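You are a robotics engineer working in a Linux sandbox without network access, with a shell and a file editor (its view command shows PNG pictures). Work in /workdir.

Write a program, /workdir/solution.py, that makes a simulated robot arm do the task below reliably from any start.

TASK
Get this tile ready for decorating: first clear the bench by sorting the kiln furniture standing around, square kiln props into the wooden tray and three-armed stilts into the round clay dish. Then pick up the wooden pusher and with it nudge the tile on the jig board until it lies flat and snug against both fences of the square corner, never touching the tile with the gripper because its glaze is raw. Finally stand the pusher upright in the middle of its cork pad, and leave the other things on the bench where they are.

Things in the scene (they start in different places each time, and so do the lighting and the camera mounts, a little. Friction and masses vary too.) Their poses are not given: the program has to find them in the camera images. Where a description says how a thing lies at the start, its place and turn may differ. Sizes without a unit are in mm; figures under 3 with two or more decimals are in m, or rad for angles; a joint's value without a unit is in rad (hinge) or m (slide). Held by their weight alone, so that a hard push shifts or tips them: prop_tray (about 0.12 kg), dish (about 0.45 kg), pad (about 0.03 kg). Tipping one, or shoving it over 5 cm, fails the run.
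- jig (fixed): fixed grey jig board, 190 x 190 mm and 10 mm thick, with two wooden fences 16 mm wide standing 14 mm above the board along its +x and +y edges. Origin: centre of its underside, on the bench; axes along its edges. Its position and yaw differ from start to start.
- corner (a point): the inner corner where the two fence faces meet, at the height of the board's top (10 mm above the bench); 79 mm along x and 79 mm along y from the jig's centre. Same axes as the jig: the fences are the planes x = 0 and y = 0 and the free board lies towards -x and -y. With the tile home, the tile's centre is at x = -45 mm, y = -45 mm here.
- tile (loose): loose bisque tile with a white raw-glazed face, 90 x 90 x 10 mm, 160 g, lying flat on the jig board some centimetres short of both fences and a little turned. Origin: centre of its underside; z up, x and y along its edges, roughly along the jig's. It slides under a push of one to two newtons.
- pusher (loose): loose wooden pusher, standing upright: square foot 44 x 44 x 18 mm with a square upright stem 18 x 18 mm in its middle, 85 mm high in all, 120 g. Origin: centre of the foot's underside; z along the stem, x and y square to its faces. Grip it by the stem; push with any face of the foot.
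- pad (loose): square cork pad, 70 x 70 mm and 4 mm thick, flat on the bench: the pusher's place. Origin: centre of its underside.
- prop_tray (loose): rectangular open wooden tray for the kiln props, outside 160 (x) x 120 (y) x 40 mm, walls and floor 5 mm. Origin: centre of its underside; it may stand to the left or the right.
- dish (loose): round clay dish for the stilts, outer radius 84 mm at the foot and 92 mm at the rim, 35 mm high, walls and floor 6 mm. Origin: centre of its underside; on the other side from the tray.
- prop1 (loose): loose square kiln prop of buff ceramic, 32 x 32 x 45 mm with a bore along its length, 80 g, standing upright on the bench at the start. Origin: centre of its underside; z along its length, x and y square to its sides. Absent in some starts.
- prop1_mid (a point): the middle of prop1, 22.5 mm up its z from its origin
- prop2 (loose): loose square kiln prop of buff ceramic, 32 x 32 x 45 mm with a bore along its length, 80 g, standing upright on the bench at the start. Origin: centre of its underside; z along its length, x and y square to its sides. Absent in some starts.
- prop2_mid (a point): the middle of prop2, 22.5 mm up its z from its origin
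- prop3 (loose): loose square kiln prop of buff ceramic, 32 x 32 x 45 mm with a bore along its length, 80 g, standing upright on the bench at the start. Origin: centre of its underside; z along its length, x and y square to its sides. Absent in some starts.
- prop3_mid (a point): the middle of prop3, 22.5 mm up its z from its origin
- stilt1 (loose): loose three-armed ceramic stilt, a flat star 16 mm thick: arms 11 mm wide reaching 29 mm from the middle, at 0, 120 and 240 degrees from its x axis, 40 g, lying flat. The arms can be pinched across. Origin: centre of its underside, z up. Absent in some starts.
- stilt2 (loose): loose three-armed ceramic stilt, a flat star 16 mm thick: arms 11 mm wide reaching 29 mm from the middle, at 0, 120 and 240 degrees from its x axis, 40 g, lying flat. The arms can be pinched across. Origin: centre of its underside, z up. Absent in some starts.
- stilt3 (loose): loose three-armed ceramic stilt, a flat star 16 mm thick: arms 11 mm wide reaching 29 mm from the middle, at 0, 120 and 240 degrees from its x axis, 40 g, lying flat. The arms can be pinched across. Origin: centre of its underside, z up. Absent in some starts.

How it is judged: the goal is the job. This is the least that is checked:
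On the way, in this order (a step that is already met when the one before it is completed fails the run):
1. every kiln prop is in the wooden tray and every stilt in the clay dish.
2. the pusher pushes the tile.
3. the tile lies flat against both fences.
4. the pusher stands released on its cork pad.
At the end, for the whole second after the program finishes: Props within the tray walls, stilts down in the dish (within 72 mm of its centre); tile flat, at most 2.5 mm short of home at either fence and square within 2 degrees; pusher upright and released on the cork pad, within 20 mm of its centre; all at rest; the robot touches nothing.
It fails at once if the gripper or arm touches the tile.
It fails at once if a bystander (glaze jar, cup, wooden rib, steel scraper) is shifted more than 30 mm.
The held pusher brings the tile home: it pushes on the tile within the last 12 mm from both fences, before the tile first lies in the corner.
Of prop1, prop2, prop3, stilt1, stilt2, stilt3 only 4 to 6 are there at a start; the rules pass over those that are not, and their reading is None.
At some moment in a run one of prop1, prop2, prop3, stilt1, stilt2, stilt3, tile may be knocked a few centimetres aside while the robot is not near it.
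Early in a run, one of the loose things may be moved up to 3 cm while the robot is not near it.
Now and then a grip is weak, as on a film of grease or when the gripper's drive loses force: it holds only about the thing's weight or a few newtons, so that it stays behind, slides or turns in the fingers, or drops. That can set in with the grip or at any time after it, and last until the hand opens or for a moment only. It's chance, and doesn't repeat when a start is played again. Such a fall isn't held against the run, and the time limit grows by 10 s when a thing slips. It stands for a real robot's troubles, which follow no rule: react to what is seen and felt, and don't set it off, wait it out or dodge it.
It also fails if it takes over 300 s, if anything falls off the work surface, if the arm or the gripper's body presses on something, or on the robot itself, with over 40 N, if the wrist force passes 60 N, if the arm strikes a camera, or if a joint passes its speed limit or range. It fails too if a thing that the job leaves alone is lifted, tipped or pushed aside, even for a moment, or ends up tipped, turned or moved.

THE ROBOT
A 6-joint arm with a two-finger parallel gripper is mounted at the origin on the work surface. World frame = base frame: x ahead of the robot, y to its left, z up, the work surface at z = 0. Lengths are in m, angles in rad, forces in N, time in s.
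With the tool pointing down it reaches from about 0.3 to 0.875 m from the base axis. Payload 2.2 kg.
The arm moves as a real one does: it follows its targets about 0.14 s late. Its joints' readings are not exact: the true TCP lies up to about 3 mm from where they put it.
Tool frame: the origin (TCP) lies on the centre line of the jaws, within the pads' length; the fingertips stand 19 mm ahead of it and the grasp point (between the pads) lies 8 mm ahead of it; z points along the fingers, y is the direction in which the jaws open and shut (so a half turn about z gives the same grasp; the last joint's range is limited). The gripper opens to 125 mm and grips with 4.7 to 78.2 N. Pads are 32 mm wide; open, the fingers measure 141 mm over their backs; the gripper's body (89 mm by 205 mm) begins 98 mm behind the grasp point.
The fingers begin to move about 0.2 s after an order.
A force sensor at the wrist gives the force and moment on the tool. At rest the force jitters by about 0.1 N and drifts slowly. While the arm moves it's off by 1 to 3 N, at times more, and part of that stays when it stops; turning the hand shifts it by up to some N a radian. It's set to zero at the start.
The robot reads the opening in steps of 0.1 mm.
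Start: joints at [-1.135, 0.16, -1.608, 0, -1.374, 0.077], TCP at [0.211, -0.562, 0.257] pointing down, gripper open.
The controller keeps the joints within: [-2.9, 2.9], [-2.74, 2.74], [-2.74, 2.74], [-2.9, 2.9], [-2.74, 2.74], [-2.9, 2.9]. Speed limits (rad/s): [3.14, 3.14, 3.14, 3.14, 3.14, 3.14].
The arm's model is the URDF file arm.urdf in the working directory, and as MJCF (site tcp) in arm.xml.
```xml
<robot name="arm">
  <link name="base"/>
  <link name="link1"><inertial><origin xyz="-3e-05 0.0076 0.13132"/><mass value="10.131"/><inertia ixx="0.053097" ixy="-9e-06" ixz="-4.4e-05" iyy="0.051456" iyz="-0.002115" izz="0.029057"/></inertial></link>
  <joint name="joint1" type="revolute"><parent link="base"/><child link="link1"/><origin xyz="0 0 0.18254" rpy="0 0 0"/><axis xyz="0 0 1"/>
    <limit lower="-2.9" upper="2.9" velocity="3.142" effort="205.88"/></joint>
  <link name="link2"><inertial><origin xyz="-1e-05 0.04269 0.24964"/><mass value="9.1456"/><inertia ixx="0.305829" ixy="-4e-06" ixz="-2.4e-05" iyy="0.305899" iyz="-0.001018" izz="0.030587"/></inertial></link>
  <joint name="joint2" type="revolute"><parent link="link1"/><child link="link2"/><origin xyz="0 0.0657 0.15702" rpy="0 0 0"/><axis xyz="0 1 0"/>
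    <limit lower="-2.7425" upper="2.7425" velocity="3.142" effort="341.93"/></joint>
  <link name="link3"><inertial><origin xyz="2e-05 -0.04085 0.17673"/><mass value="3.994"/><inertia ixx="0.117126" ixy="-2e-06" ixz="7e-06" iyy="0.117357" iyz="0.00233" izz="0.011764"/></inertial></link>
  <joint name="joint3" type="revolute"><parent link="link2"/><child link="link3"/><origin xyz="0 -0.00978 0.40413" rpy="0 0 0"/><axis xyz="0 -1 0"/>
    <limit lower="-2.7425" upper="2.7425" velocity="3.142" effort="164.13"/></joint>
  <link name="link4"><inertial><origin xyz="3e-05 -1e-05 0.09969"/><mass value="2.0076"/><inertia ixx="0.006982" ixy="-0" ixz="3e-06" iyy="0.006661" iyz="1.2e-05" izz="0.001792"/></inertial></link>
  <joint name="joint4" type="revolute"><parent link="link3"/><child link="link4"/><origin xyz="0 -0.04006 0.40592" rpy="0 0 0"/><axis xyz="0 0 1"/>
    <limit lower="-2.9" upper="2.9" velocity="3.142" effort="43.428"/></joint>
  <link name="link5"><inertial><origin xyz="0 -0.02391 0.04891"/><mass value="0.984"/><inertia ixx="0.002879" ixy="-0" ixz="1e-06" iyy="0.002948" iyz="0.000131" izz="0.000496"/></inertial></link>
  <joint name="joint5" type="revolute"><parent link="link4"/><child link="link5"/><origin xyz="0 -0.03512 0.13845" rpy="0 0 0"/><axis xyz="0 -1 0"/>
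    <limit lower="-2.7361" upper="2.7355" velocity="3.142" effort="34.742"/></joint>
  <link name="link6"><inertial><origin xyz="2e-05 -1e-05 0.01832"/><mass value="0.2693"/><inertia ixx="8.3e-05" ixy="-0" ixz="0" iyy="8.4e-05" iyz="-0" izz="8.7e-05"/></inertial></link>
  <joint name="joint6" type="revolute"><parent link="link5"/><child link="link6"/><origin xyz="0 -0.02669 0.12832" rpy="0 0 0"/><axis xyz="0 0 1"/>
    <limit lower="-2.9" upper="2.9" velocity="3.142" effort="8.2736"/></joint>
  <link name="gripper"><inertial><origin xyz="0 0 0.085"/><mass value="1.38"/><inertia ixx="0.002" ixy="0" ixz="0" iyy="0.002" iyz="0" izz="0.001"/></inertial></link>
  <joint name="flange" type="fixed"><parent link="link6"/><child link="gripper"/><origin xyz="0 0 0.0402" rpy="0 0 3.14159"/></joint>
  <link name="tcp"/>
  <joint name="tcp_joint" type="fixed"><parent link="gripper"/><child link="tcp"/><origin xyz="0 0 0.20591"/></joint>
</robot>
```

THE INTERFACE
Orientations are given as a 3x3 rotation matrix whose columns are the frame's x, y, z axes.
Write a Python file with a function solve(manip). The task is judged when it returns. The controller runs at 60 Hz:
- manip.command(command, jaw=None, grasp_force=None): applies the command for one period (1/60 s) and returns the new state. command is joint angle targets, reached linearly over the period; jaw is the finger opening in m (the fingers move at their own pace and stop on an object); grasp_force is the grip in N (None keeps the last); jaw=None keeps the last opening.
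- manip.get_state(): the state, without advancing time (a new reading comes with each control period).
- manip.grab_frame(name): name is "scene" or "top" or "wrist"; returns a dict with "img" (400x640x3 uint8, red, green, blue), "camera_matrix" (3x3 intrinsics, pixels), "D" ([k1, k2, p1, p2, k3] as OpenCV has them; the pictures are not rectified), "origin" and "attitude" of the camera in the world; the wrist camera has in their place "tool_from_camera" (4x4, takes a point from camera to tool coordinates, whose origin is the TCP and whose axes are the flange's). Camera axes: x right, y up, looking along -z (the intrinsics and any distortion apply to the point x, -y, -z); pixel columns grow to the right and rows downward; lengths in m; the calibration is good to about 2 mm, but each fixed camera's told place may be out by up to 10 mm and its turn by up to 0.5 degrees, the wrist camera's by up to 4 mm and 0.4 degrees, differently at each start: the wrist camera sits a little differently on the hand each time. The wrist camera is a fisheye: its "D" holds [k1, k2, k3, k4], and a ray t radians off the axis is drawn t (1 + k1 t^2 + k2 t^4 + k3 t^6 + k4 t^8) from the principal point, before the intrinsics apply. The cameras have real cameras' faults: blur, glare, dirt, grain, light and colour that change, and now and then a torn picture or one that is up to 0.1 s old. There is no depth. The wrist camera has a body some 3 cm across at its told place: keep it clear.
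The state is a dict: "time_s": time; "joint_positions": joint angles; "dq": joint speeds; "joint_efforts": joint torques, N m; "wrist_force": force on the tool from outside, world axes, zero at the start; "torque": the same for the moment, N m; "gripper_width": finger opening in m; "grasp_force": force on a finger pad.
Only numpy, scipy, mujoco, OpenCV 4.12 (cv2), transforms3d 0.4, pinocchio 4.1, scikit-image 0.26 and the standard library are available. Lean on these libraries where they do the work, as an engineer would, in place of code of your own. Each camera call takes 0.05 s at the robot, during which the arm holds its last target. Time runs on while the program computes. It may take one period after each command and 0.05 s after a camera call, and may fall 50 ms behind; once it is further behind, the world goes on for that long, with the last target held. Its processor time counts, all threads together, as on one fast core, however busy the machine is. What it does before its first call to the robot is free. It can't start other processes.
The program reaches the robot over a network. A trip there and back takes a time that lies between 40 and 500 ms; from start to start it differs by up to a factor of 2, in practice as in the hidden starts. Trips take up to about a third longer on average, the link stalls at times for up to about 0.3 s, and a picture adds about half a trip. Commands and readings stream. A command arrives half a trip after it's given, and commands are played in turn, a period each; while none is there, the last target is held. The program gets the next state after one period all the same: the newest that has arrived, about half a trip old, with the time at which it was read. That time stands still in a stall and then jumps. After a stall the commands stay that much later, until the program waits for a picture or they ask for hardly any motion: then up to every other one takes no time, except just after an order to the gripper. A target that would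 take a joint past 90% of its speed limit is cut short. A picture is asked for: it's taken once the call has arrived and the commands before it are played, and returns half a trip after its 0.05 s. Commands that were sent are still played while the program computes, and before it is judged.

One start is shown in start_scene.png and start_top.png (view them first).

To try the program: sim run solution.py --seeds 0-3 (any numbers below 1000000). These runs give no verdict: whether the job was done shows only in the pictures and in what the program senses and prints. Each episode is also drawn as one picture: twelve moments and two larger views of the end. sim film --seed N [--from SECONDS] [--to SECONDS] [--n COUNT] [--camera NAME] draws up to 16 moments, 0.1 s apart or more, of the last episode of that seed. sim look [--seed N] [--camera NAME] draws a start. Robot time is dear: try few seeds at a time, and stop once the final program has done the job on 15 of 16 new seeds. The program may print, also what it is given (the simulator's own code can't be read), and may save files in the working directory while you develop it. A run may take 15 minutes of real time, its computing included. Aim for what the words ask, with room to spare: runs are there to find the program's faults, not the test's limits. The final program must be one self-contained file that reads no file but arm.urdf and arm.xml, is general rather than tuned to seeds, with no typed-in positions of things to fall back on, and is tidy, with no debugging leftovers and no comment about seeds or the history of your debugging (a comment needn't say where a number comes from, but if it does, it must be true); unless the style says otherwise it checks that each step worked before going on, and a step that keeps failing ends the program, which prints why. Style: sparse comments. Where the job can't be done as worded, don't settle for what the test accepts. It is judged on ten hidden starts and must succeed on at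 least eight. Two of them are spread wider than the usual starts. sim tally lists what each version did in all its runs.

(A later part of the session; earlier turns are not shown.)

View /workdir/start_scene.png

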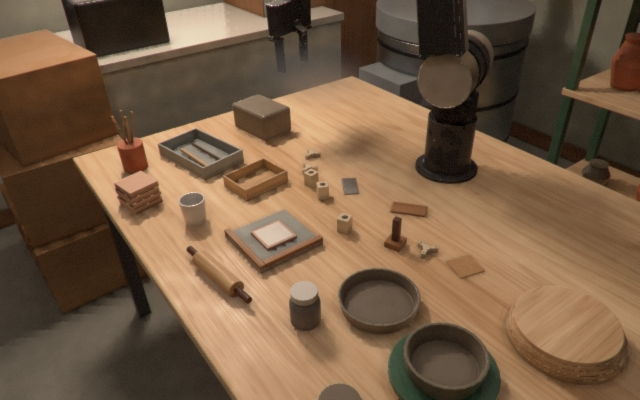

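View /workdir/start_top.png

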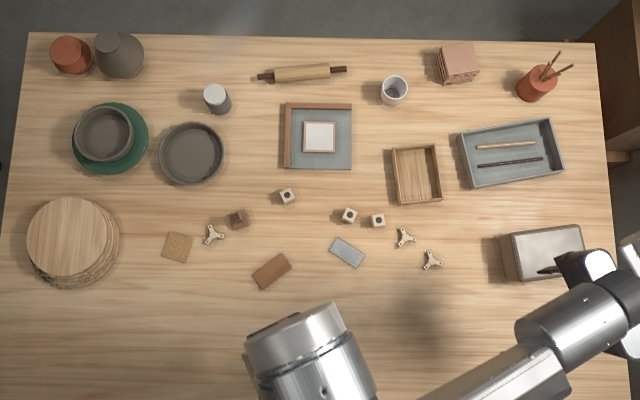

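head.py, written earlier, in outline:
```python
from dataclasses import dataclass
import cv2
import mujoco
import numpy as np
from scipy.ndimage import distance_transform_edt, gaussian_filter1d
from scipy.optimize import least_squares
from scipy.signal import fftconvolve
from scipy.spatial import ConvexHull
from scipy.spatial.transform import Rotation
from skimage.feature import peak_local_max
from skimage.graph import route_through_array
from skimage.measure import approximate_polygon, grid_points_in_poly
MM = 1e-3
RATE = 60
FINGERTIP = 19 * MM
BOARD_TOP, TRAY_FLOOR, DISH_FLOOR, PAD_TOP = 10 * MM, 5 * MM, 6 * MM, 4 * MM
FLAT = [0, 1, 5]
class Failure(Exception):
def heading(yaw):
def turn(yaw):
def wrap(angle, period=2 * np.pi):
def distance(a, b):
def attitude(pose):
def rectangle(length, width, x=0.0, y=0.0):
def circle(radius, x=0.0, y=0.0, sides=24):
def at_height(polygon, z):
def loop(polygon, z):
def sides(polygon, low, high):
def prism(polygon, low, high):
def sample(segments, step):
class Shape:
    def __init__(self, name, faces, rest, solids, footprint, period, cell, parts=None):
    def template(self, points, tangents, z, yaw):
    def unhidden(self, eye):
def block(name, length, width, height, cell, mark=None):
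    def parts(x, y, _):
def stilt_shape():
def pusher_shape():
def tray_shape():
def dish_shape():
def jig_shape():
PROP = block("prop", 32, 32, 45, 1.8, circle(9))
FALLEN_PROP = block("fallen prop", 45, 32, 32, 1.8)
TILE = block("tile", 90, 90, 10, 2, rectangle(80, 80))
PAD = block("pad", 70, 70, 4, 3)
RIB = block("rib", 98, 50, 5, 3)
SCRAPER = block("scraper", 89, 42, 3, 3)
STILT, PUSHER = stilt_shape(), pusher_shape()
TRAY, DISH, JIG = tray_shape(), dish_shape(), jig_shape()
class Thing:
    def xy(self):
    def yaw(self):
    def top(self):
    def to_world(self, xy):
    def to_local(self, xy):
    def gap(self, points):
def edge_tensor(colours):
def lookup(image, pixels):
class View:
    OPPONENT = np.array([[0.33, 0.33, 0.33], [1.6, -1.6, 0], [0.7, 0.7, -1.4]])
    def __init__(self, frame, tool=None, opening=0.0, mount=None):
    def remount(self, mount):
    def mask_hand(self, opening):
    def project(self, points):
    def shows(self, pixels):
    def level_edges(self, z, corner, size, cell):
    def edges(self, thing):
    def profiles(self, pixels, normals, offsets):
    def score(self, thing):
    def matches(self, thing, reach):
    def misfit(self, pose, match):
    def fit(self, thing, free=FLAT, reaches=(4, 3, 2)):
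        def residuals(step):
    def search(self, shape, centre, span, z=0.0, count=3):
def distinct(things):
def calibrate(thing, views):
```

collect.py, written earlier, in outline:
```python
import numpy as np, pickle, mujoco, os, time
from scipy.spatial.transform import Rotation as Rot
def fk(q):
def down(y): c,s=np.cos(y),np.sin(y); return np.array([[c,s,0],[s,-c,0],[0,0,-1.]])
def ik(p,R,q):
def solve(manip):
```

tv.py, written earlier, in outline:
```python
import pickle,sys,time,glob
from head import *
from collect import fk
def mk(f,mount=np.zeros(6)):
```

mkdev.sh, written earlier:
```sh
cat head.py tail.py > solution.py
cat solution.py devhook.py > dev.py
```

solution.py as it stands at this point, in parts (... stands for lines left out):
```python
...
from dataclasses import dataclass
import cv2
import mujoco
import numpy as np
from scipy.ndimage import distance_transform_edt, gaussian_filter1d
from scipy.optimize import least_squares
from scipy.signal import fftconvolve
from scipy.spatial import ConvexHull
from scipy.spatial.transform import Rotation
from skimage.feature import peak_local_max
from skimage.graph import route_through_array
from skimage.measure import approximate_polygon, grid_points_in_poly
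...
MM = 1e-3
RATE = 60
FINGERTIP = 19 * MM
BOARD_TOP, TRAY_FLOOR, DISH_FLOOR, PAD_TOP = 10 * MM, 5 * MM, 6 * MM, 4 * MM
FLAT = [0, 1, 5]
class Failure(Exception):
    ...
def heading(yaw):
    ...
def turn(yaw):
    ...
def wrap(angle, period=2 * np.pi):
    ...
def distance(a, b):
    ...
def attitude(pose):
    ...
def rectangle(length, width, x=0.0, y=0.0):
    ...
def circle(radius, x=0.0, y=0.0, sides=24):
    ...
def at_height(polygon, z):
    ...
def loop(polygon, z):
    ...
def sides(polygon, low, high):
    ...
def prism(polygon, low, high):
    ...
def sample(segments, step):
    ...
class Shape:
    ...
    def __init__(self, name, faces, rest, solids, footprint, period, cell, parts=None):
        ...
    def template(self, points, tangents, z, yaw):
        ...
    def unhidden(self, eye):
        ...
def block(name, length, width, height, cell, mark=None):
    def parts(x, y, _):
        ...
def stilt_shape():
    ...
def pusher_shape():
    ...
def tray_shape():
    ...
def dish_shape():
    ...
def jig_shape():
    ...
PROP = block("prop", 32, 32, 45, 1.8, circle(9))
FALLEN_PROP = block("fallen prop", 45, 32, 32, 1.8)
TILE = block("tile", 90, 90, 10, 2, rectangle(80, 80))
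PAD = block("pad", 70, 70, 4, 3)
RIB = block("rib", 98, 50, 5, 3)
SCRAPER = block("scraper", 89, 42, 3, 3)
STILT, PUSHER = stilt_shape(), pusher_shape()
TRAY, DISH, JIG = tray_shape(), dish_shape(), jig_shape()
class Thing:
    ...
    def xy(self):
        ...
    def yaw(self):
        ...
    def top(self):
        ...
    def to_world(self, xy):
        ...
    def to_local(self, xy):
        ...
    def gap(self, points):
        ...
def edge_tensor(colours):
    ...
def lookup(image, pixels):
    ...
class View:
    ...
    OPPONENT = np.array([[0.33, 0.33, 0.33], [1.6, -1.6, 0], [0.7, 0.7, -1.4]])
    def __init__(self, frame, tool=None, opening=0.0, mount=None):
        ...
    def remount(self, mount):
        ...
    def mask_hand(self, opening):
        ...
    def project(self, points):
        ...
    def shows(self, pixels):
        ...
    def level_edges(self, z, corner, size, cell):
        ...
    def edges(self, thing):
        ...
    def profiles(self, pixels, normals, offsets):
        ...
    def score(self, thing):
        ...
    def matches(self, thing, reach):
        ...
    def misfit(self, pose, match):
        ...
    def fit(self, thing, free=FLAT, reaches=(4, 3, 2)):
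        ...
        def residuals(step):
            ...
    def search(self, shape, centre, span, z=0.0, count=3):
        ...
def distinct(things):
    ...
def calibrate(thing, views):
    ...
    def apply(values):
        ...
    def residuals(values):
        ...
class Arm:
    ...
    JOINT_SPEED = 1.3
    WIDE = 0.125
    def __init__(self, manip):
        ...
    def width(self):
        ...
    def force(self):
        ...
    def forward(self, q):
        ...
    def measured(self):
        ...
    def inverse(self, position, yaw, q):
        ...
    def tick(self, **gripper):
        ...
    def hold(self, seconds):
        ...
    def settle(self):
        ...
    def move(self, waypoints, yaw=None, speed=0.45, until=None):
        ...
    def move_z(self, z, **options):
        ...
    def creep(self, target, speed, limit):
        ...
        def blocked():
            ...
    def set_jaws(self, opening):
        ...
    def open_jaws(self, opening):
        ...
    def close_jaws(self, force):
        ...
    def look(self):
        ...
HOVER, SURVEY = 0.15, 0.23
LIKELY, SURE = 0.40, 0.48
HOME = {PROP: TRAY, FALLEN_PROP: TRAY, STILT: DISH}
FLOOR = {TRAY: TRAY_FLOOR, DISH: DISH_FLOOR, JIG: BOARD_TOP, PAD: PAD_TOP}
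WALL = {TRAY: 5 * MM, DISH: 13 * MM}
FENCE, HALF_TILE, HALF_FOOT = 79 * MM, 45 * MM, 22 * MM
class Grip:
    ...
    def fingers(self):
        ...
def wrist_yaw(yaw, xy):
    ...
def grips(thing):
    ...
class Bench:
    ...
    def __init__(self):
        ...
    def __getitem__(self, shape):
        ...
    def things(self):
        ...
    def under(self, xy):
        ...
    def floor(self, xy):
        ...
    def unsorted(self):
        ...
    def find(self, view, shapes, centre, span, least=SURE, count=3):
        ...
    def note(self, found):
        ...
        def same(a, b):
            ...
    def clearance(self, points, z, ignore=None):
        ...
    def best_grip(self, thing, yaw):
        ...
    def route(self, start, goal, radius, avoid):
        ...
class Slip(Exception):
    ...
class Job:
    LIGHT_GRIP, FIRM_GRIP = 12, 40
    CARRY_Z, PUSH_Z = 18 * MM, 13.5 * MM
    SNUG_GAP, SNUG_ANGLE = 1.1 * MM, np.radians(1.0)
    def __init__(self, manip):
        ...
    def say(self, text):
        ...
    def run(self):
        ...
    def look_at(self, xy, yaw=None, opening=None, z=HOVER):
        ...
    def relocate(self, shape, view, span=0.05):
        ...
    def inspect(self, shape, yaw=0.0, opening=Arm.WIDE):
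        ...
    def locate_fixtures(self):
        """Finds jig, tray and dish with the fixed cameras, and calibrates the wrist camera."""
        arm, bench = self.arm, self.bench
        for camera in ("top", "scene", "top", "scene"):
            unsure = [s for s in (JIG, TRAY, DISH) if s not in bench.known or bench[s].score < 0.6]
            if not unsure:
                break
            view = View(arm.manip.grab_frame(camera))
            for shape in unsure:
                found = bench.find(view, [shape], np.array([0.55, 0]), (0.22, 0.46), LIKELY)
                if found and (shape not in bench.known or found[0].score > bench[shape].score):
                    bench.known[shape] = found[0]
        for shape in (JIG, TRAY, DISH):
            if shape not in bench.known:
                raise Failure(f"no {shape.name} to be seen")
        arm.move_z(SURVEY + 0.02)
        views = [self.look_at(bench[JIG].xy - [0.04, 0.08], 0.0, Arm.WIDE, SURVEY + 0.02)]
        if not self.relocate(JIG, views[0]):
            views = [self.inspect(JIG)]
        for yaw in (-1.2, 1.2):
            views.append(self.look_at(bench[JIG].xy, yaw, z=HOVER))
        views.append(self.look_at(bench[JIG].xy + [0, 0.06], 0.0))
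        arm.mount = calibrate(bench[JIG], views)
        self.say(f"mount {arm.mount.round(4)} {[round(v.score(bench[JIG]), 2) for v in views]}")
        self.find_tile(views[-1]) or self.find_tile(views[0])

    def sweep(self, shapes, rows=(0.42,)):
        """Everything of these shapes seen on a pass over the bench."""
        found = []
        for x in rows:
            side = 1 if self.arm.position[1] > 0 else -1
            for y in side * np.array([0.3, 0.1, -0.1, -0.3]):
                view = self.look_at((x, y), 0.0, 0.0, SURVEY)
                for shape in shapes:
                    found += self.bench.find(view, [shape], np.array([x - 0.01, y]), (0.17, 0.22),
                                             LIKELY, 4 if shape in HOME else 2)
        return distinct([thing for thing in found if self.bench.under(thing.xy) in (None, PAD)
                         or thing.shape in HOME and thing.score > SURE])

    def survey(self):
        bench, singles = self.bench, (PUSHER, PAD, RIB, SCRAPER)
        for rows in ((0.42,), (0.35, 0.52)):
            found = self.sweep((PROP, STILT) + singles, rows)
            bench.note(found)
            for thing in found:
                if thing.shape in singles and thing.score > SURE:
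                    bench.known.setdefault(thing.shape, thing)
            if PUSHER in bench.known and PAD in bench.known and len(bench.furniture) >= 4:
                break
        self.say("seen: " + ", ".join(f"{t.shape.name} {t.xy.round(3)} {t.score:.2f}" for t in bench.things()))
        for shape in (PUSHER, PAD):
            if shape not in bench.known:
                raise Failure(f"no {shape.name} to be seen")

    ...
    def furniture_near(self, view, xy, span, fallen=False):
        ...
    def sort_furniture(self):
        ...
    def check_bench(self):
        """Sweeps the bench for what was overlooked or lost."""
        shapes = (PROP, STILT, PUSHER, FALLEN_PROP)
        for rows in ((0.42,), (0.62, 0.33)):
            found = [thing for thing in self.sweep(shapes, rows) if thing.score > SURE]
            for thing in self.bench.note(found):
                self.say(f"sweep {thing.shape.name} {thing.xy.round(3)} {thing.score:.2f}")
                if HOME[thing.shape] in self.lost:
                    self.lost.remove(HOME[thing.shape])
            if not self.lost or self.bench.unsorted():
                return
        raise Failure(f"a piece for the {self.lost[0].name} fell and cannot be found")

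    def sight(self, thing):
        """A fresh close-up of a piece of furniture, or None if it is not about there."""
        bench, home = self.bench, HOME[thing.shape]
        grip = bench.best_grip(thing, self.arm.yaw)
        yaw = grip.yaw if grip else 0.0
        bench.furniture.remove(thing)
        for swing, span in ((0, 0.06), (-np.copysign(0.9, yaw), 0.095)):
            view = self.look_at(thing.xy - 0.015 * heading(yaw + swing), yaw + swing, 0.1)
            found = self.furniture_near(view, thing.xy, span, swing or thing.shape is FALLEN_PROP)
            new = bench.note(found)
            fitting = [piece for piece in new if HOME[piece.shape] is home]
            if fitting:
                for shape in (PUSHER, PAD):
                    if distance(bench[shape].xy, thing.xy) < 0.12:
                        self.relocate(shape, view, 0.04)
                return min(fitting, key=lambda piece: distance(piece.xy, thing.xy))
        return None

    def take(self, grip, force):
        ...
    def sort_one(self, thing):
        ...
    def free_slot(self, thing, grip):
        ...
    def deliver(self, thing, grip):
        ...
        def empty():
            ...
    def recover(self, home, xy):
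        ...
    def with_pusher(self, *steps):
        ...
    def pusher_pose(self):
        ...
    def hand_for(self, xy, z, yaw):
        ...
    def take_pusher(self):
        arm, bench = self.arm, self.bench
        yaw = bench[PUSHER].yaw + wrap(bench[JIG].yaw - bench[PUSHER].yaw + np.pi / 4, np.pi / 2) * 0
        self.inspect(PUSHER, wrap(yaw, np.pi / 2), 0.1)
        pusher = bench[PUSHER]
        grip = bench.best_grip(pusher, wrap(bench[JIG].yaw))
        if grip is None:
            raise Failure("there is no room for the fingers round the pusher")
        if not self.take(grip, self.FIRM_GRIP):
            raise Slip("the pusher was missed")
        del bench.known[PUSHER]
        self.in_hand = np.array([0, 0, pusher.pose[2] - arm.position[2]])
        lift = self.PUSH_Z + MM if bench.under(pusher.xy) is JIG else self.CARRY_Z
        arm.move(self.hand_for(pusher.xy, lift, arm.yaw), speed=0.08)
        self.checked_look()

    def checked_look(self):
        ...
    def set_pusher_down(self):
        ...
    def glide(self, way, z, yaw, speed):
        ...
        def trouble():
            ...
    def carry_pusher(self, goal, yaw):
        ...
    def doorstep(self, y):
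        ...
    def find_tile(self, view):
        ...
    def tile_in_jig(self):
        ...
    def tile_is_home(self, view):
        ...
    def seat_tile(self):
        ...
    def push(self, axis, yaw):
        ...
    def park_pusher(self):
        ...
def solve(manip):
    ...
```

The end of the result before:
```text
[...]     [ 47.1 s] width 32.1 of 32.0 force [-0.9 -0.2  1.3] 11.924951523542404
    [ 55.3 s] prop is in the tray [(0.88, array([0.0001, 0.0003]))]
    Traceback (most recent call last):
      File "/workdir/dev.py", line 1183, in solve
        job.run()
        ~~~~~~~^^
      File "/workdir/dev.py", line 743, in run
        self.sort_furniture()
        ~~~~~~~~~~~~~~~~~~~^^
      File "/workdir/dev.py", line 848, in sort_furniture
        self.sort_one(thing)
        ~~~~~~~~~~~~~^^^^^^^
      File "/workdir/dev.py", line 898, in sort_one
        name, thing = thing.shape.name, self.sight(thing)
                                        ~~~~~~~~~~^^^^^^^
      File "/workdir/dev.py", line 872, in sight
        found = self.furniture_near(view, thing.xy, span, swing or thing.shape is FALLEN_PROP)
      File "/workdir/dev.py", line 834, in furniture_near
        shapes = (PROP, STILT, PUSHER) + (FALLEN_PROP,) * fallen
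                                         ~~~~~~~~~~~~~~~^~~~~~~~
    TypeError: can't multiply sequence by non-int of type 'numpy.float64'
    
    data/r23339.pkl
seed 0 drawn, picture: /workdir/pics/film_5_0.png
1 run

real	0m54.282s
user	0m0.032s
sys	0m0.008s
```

```bash
cd /workdir; cat > show.py <<'E'
import pickle,sys
from head import *
from collect import fk
from tv import draw
def load(n):
    r=pickle.load(open(n,'rb'))
    for f in r['frames']:
        s=r['log'][min(f['i'],len(r['log'])-1)][2]; f['q']=s['joint_positions']; f['w']=s['gripper_width']; f['t']=s['time_s']
    return r
def mk(r,f): return View(f) if 'origin' in f else View(f,fk(f['q']),f['w'],r['mount'])
def sheet(I,name='m.png',c=3):
    while len(I)%c: I.append(I[0]*0)
    cv2.imwrite(name,np.vstack([np.hstack(I[i:i+c]) for i in range(0,len(I),c)]))
if __name__=='__main__':
    r=load(sys.argv[1]); a,b=float(sys.argv[2]),float(sys.argv[3]); I=[]
    for f in r['frames']:
        if a<=f['t']<=b:
            if len(sys.argv)>4:
                v=mk(r,f); T=[]
                for n in sys.argv[4].split(','): T+=v.search(globals()[n],v.tool[0][:2]-[.01,0],(.17,.22),count=4)
                im=draw(v,f['img'],distinct([t for t in T if t.score>.28]))
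            else: im=f['img'][:,:,::-1].copy()
            cv2.putText(im,'%.1f'%f['t'],(5,390),0,.7,(0,255,255),2); I.append(im)
    sheet(I[:12])
E
python show.py data/r23339.pkl 12 32 PROP,STILT,PUSHER,PAD,RIB,SCRAPER
```

View /workdir/m.png

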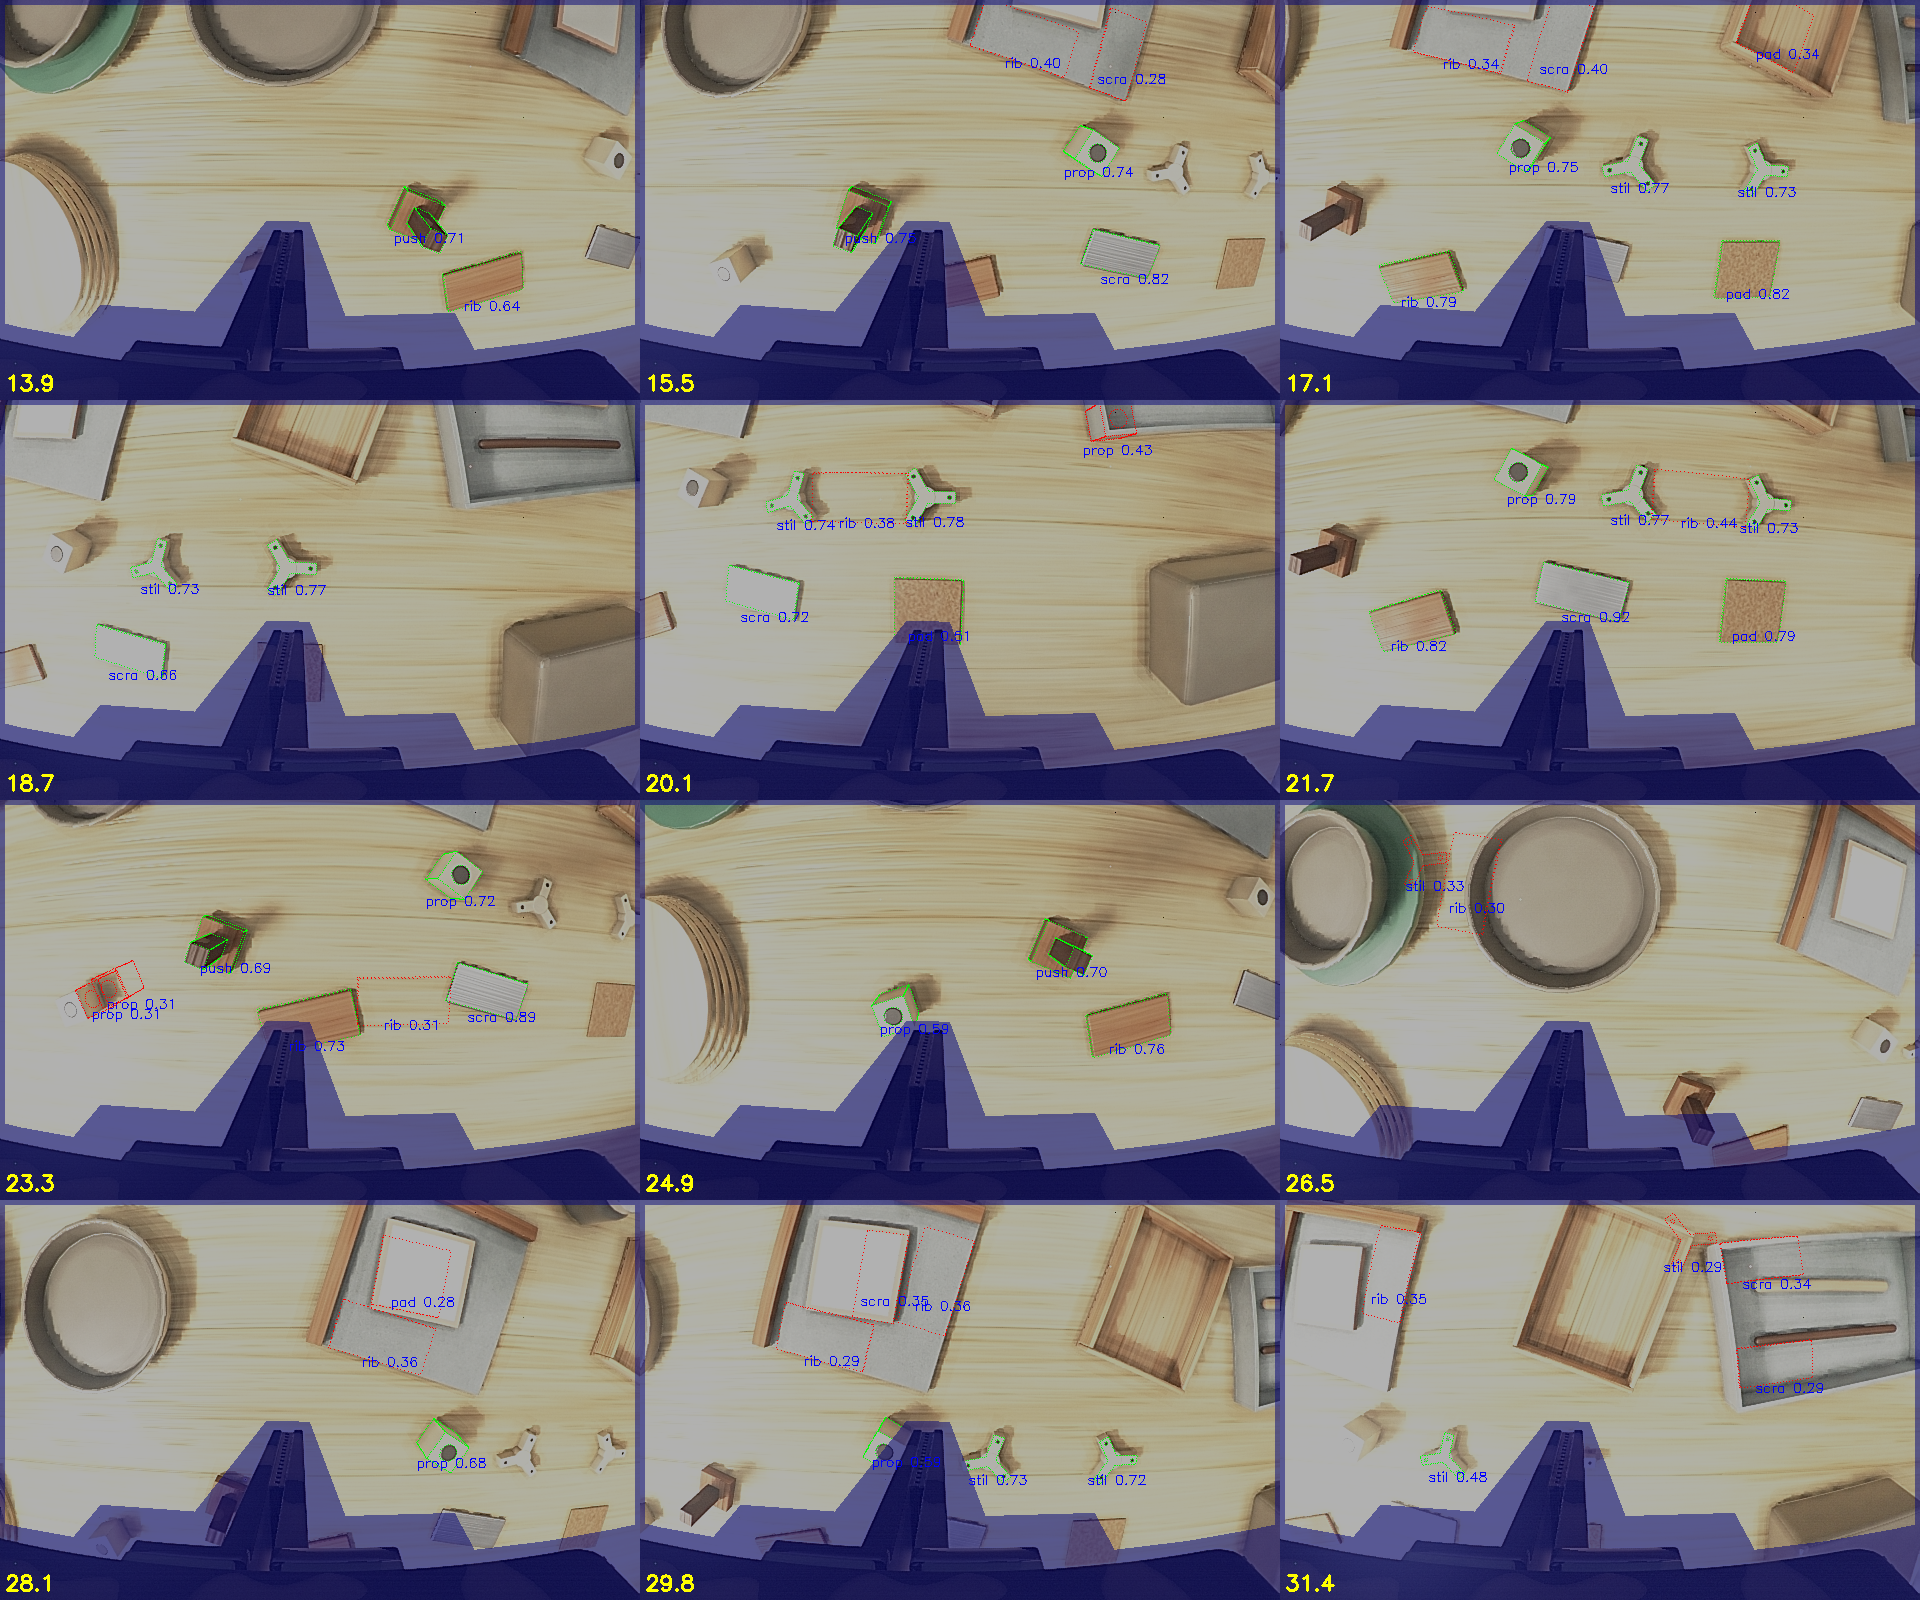

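```bash
cd /workdir; cat > ed.py <<'E'
class F:
    def __init__(s,n): s.n=n; s.s=open(n).read()
    def rep(s,a,b):
        assert s.s.count(a)==1,(s.s.count(a),a)
        s.s=s.s.replace(a,b); open(s.n,'w').write(s.s)
    def between(s,a,b,c):
        i=s.s.index(a); j=s.s.index(b,i); s.s=s.s[:i]+c+s.s[j:]; open(s.n,'w').write(s.s)
E
python - <<'E'
from ed import F
t=F('tail.py')
t.rep("span, swing or thing.shape is FALLEN_PROP)","span, swing != 0 or thing.shape is FALLEN_PROP)")
t.rep('''shapes, rows=(0.42,)):''','''shapes, rows):''')
t.rep('''        for x in rows:
''','''        for x, stops in rows:
''')
t.rep("np.array([0.3, 0.1, -0.1, -0.3])","np.linspace(0.33, -0.33, stops)")
t.rep("for rows in ((0.42,), (0.35, 0.52)):","for rows in ([(0.37, 6)], [(0.45, 5), (0.33, 5)]):")
t.rep("for rows in ((0.42,), (0.62, 0.33)):","for rows in ([(0.41, 5)], [(0.6, 5), (0.33, 4)]):")
t.rep('''            view = View(arm.manip.grab_frame(camera))
''','''            view = View(arm.manip.grab_frame(camera))
            if not bench.known:
                bench.note(bench.find(view, (PROP, STILT), np.array([0.4, 0]), (0.17, 0.45)))
''')
t.rep('''                for shape in (PUSHER, PAD):
                    if distance(bench[shape].xy, thing.xy) < 0.12:
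''','''                for shape in (PUSHER, PAD, RIB, SCRAPER, TRAY, DISH):
                    if shape in bench.known and bench[shape].gap(thing.xy)[0] < 0.08:
''')
t.rep('''        yaw = bench[PUSHER].yaw + wrap(bench[JIG].yaw - bench[PUSHER].yaw + np.pi / 4, np.pi / 2) * 0
        self.inspect(PUSHER, wrap(yaw, np.pi / 2), 0.1)
''','''        self.inspect(PUSHER, wrap(bench[PUSHER].yaw, np.pi / 2), 0.1)
''')
E
sh mkdev.sh; time sim run dev.py --seeds 0
```

```text
seed 0: ran (121.06 s, 4.01 s of it while the program computed)
  peaks (forces smoothed over 0.04 s; joint_speed as a share of its limit): {'wrist_N': 9.11, 'joint_speed': 0.45}
  printed:
    [ 11.9 s] mount [ 0.0035 -0.0031 -0.001  -0.0036 -0.0046 -0.0035] [0.93, 0.94, 0.92, 0.9]
    [ 21.3 s] seen: jig [ 0.622 -0.021] 0.92, tray [ 0.614 -0.321] 0.68, dish [0.608 0.32 ] 0.82, tile [ 0.627 -0.017] 0.74, scraper [ 0.334 -0.1  ] 0.92, pad [ 0.314 -0.285] 0.83, rib [0.3   0.093] 0.82, pusher [0.381 0.182] 0.74, stilt [ 0.433 -0.149] 0.77, stilt [ 0.431 -0.284] 0.76, prop [ 0.455 -0.045] 0.69, prop [0.321 0.343] 0.61
    [ 22.7 s] stilt [ 0.431 -0.284  0.     0.     0.     0.502] 0.78
    [ 25.1 s] width 43.5 of 44.6 force [-1.   0.   1.5] 10.30239196959883
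    [ 33.1 s] stilt is in the dish [(0.79, array([-0.0004,  0.0071]))]
    [ 34.9 s] prop [0.321 0.341 0.    0.    0.    0.295] 0.70
    [ 37.1 s] width 32.0 of 32.0 force [-0.8 -0.3  0.9] 11.998256295919418
    [ 45.3 s] prop is in the tray [(0.87, array([0.0005, 0.0001]))]
    [ 47.0 s] stilt [ 0.431 -0.149  0.     0.     0.     1.754] 0.78
    [ 49.3 s] width 43.3 of 44.6 force [-0.5  0.2  0.9] 10.792446333543921
    [ 56.6 s] stilt is in the dish [(0.7, array([-0.0059, -0.0024]))]
    [ 58.8 s] prop [ 0.454 -0.045  0.     0.     0.     1.027] 0.80
    [ 61.0 s] width 32.0 of 32.0 force [-0.8 -0.8  1.8] 11.986479610204697
    [ 67.5 s] prop is in the tray [(0.76, array([ 0.0001, -0.0011]))]
    [ 75.0 s] sweep fallen prop [ 0.532 -0.333] 0.48
    [ 75.0 s] the bench is clear
    [ 78.5 s] width 17.8 of 18.0 force [-0.7  0.1  1.7] 39.9993771314621
    [ 79.7 s] in hand [-1.5 -0. ] -3.7 [0.  0.1 0.8] 0.31
    [ 80.1 s] in hand [-1.5 -0.1] -3.7 [-0.   0.1  0.8] 0.35
    [ 80.1 s] the pusher has moved in the fingers; taking it anew
    [ 86.0 s] width 17.8 of 18.0 force [-0.9 -0.5  2. ] 39.992857575416565
    [ 87.1 s] in hand [-1.6  0.2] -4.9 [ 0.5 -0.4  0. ] 0.36
    [ 87.6 s] in hand [-1.5  0.2] -4.3 [ 0.5 -0.2 -0.1] 0.35
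    [ 87.6 s] the pusher has moved in the fingers; taking it anew
    [ 93.6 s] width 17.8 of 18.0 force [-0.8  0.2  0.9] 39.98746454715729
    [ 94.7 s] in hand [-1.3 -0.1] -3.1 [0.4 0.3 0.4] 0.33
    [ 95.1 s] in hand [-1.5  0. ] -4.4 [ 0.5 -0.3  0.4] 0.33
    [ 95.1 s] the pusher has moved in the fingers; taking it anew
    [101.0 s] width 17.8 of 18.0 force [-0.9 -0.1  1.8] 39.99122142791748
    [102.0 s] in hand [-1.5  0.1] -4.8 [ 0.3 -0.5  0.2] 0.36
    [102.5 s] in hand [-1.5  0.1] -4.8 [ 0.2 -0.5  0.2] 0.36
    [102.5 s] the pusher has moved in the fingers; taking it anew
    [108.3 s] width 17.8 of 18.0 force [-0.9 -0.4  1.9] 39.99122142791748
    [109.4 s] in hand [-1.5  0.1] -4.6 [ 0.3 -0.3  0.1] 0.33
    [109.9 s] in hand [-1.5  0. ] -4.7 [ 0.2 -0.6  0.2] 0.36
    [109.9 s] the pusher has moved in the fingers; taking it anew
    [115.7 s] width 17.8 of 18.0 force [-0.7 -0.4  1.4] 39.99348342418671
    [116.8 s] in hand [-1.5 -0.1] -3.1 [-0.   0.3  0.7] 0.35
    [117.2 s] in hand [-1.4 -0.1] -2.9 [-0.1  0.3  0.7] 0.34
    [117.2 s] the pusher has moved in the fingers; taking it anew
    [119.6 s] stopped: the pusher keeps slipping
    data/r23339.pkl
seed 0 drawn, picture: /workdir/pics/film_6_0.png
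1 run

real	1m42.390s
user	0m0.027s
sys	0m0.005s
```

```bash
cd /workdir; python show.py data/r23339.pkl 62 81 PROP,STILT,PUSHER,FALLEN_PROP
```

View /workdir/m.png

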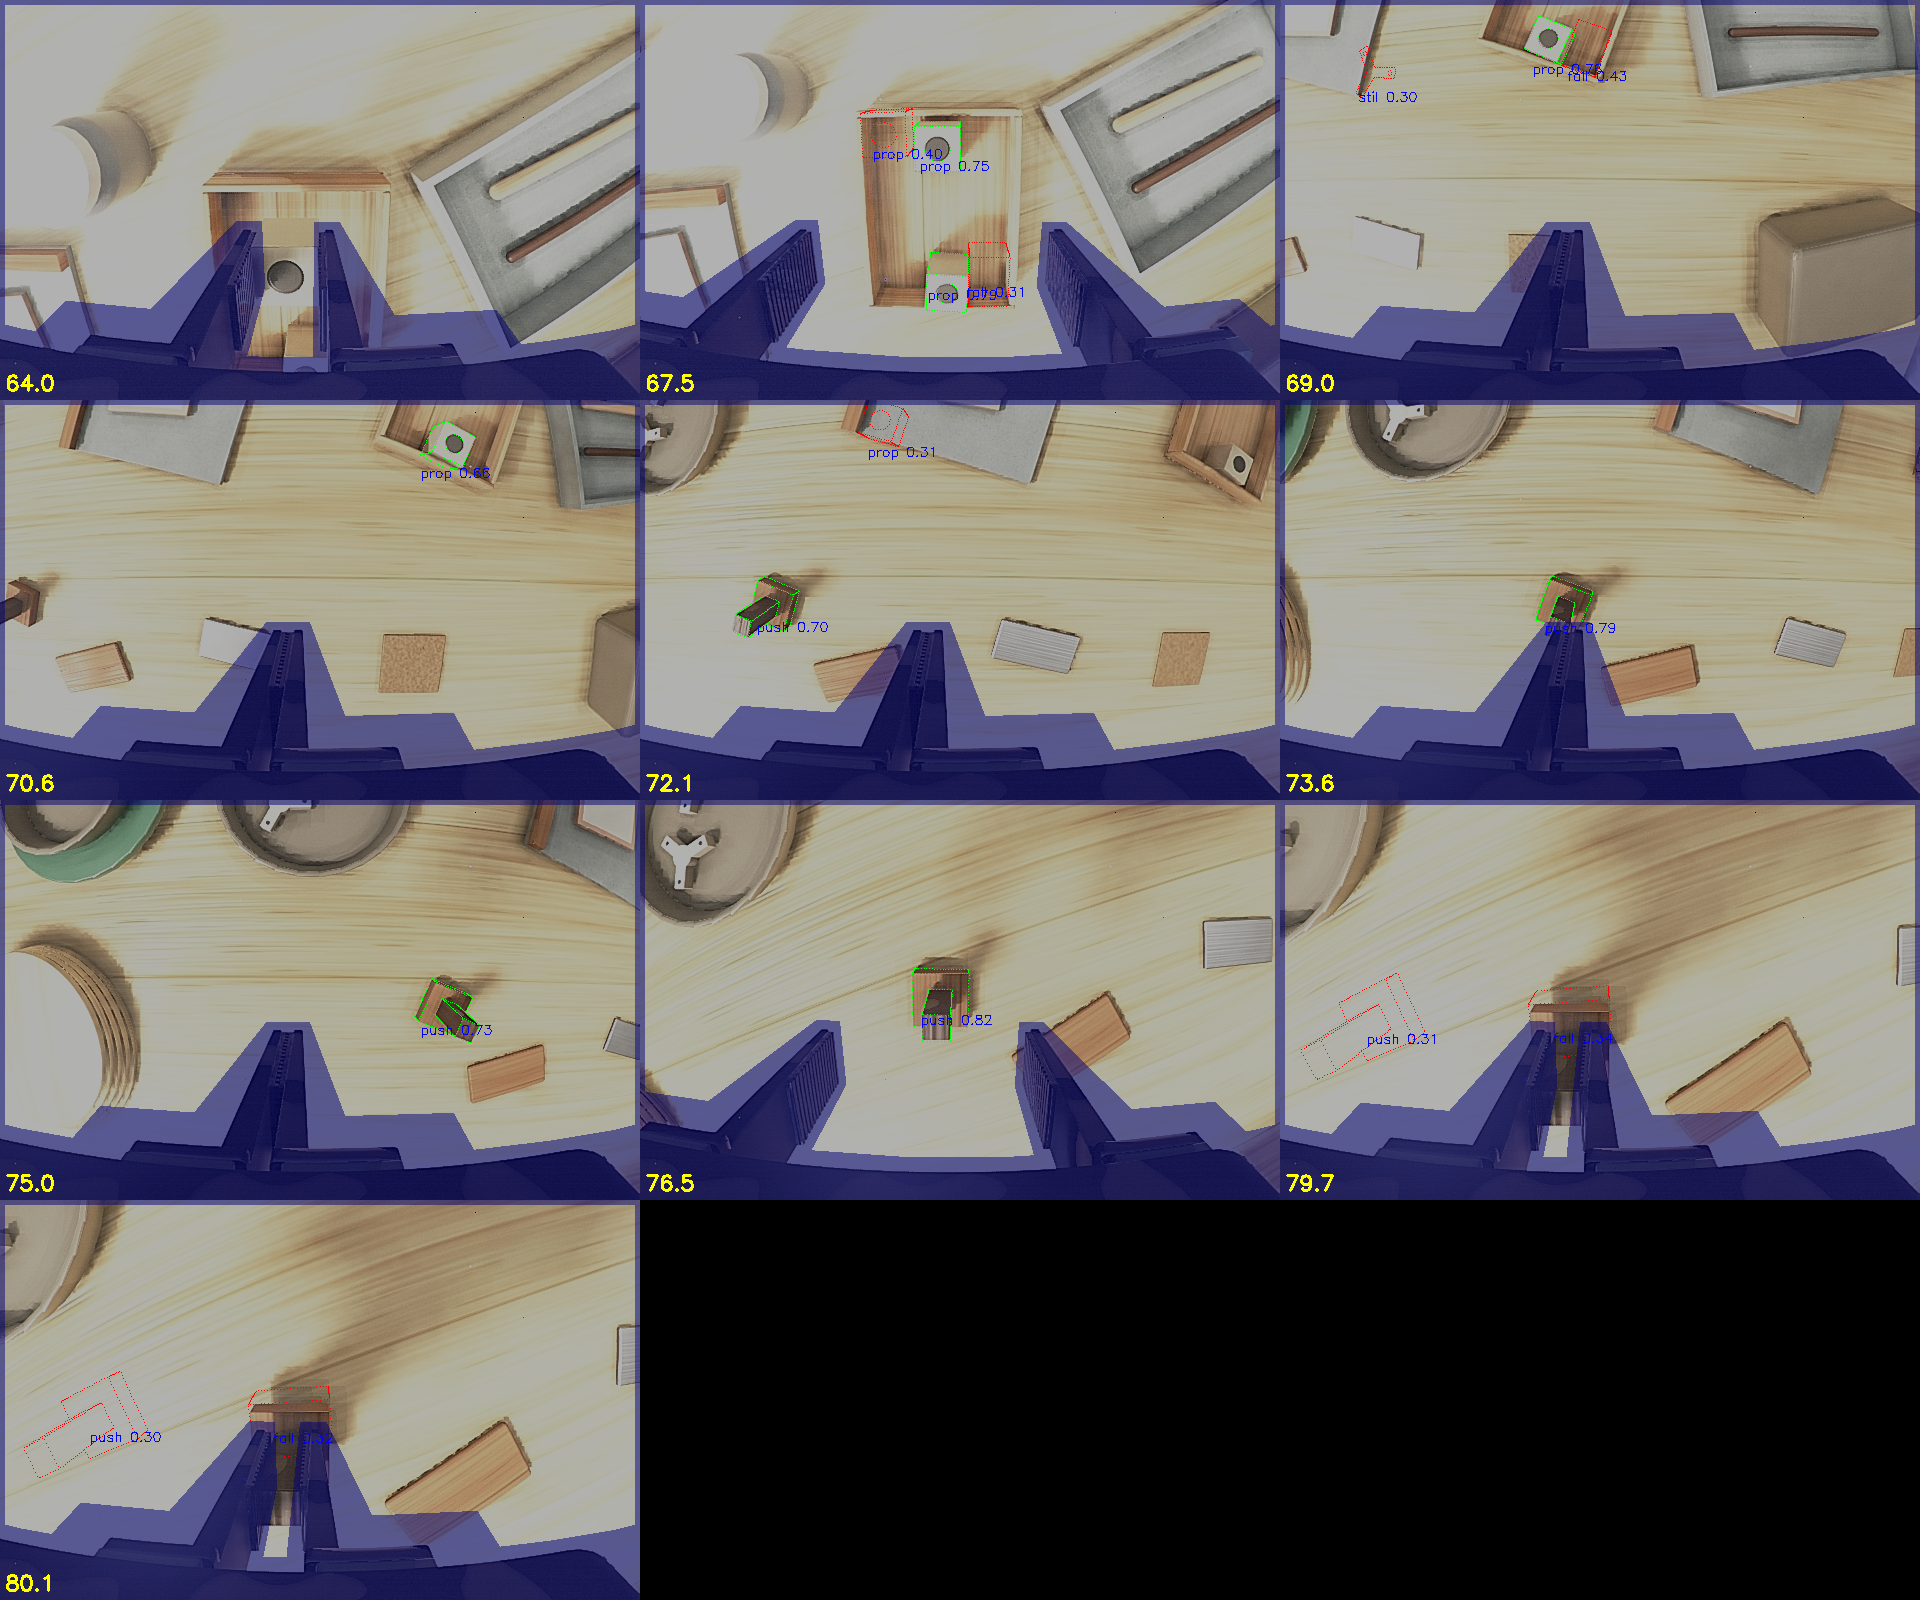

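```bash
cd /workdir; cat > t2.py <<'E'
from show import *
r=load('data/r23339.pkl'); I=[]
for f in r['frames']:
    if 79<f['t']<95 and f['w']<.02:
        v=mk(r,f); v.valid[:]=1; p,R=v.tool
        t=Thing(PUSHER,np.r_[p[:2],p[2]-.049,0,0,np.arctan2(R[1,0],R[0,0])])
        im=draw(v,f['img'],[t] if len(I)%2 else [],4)[700:1500,880:1400]; I.append(im)
sheet(I[:4],c=4)
E
python t2.py
```

View /workdir/m.png

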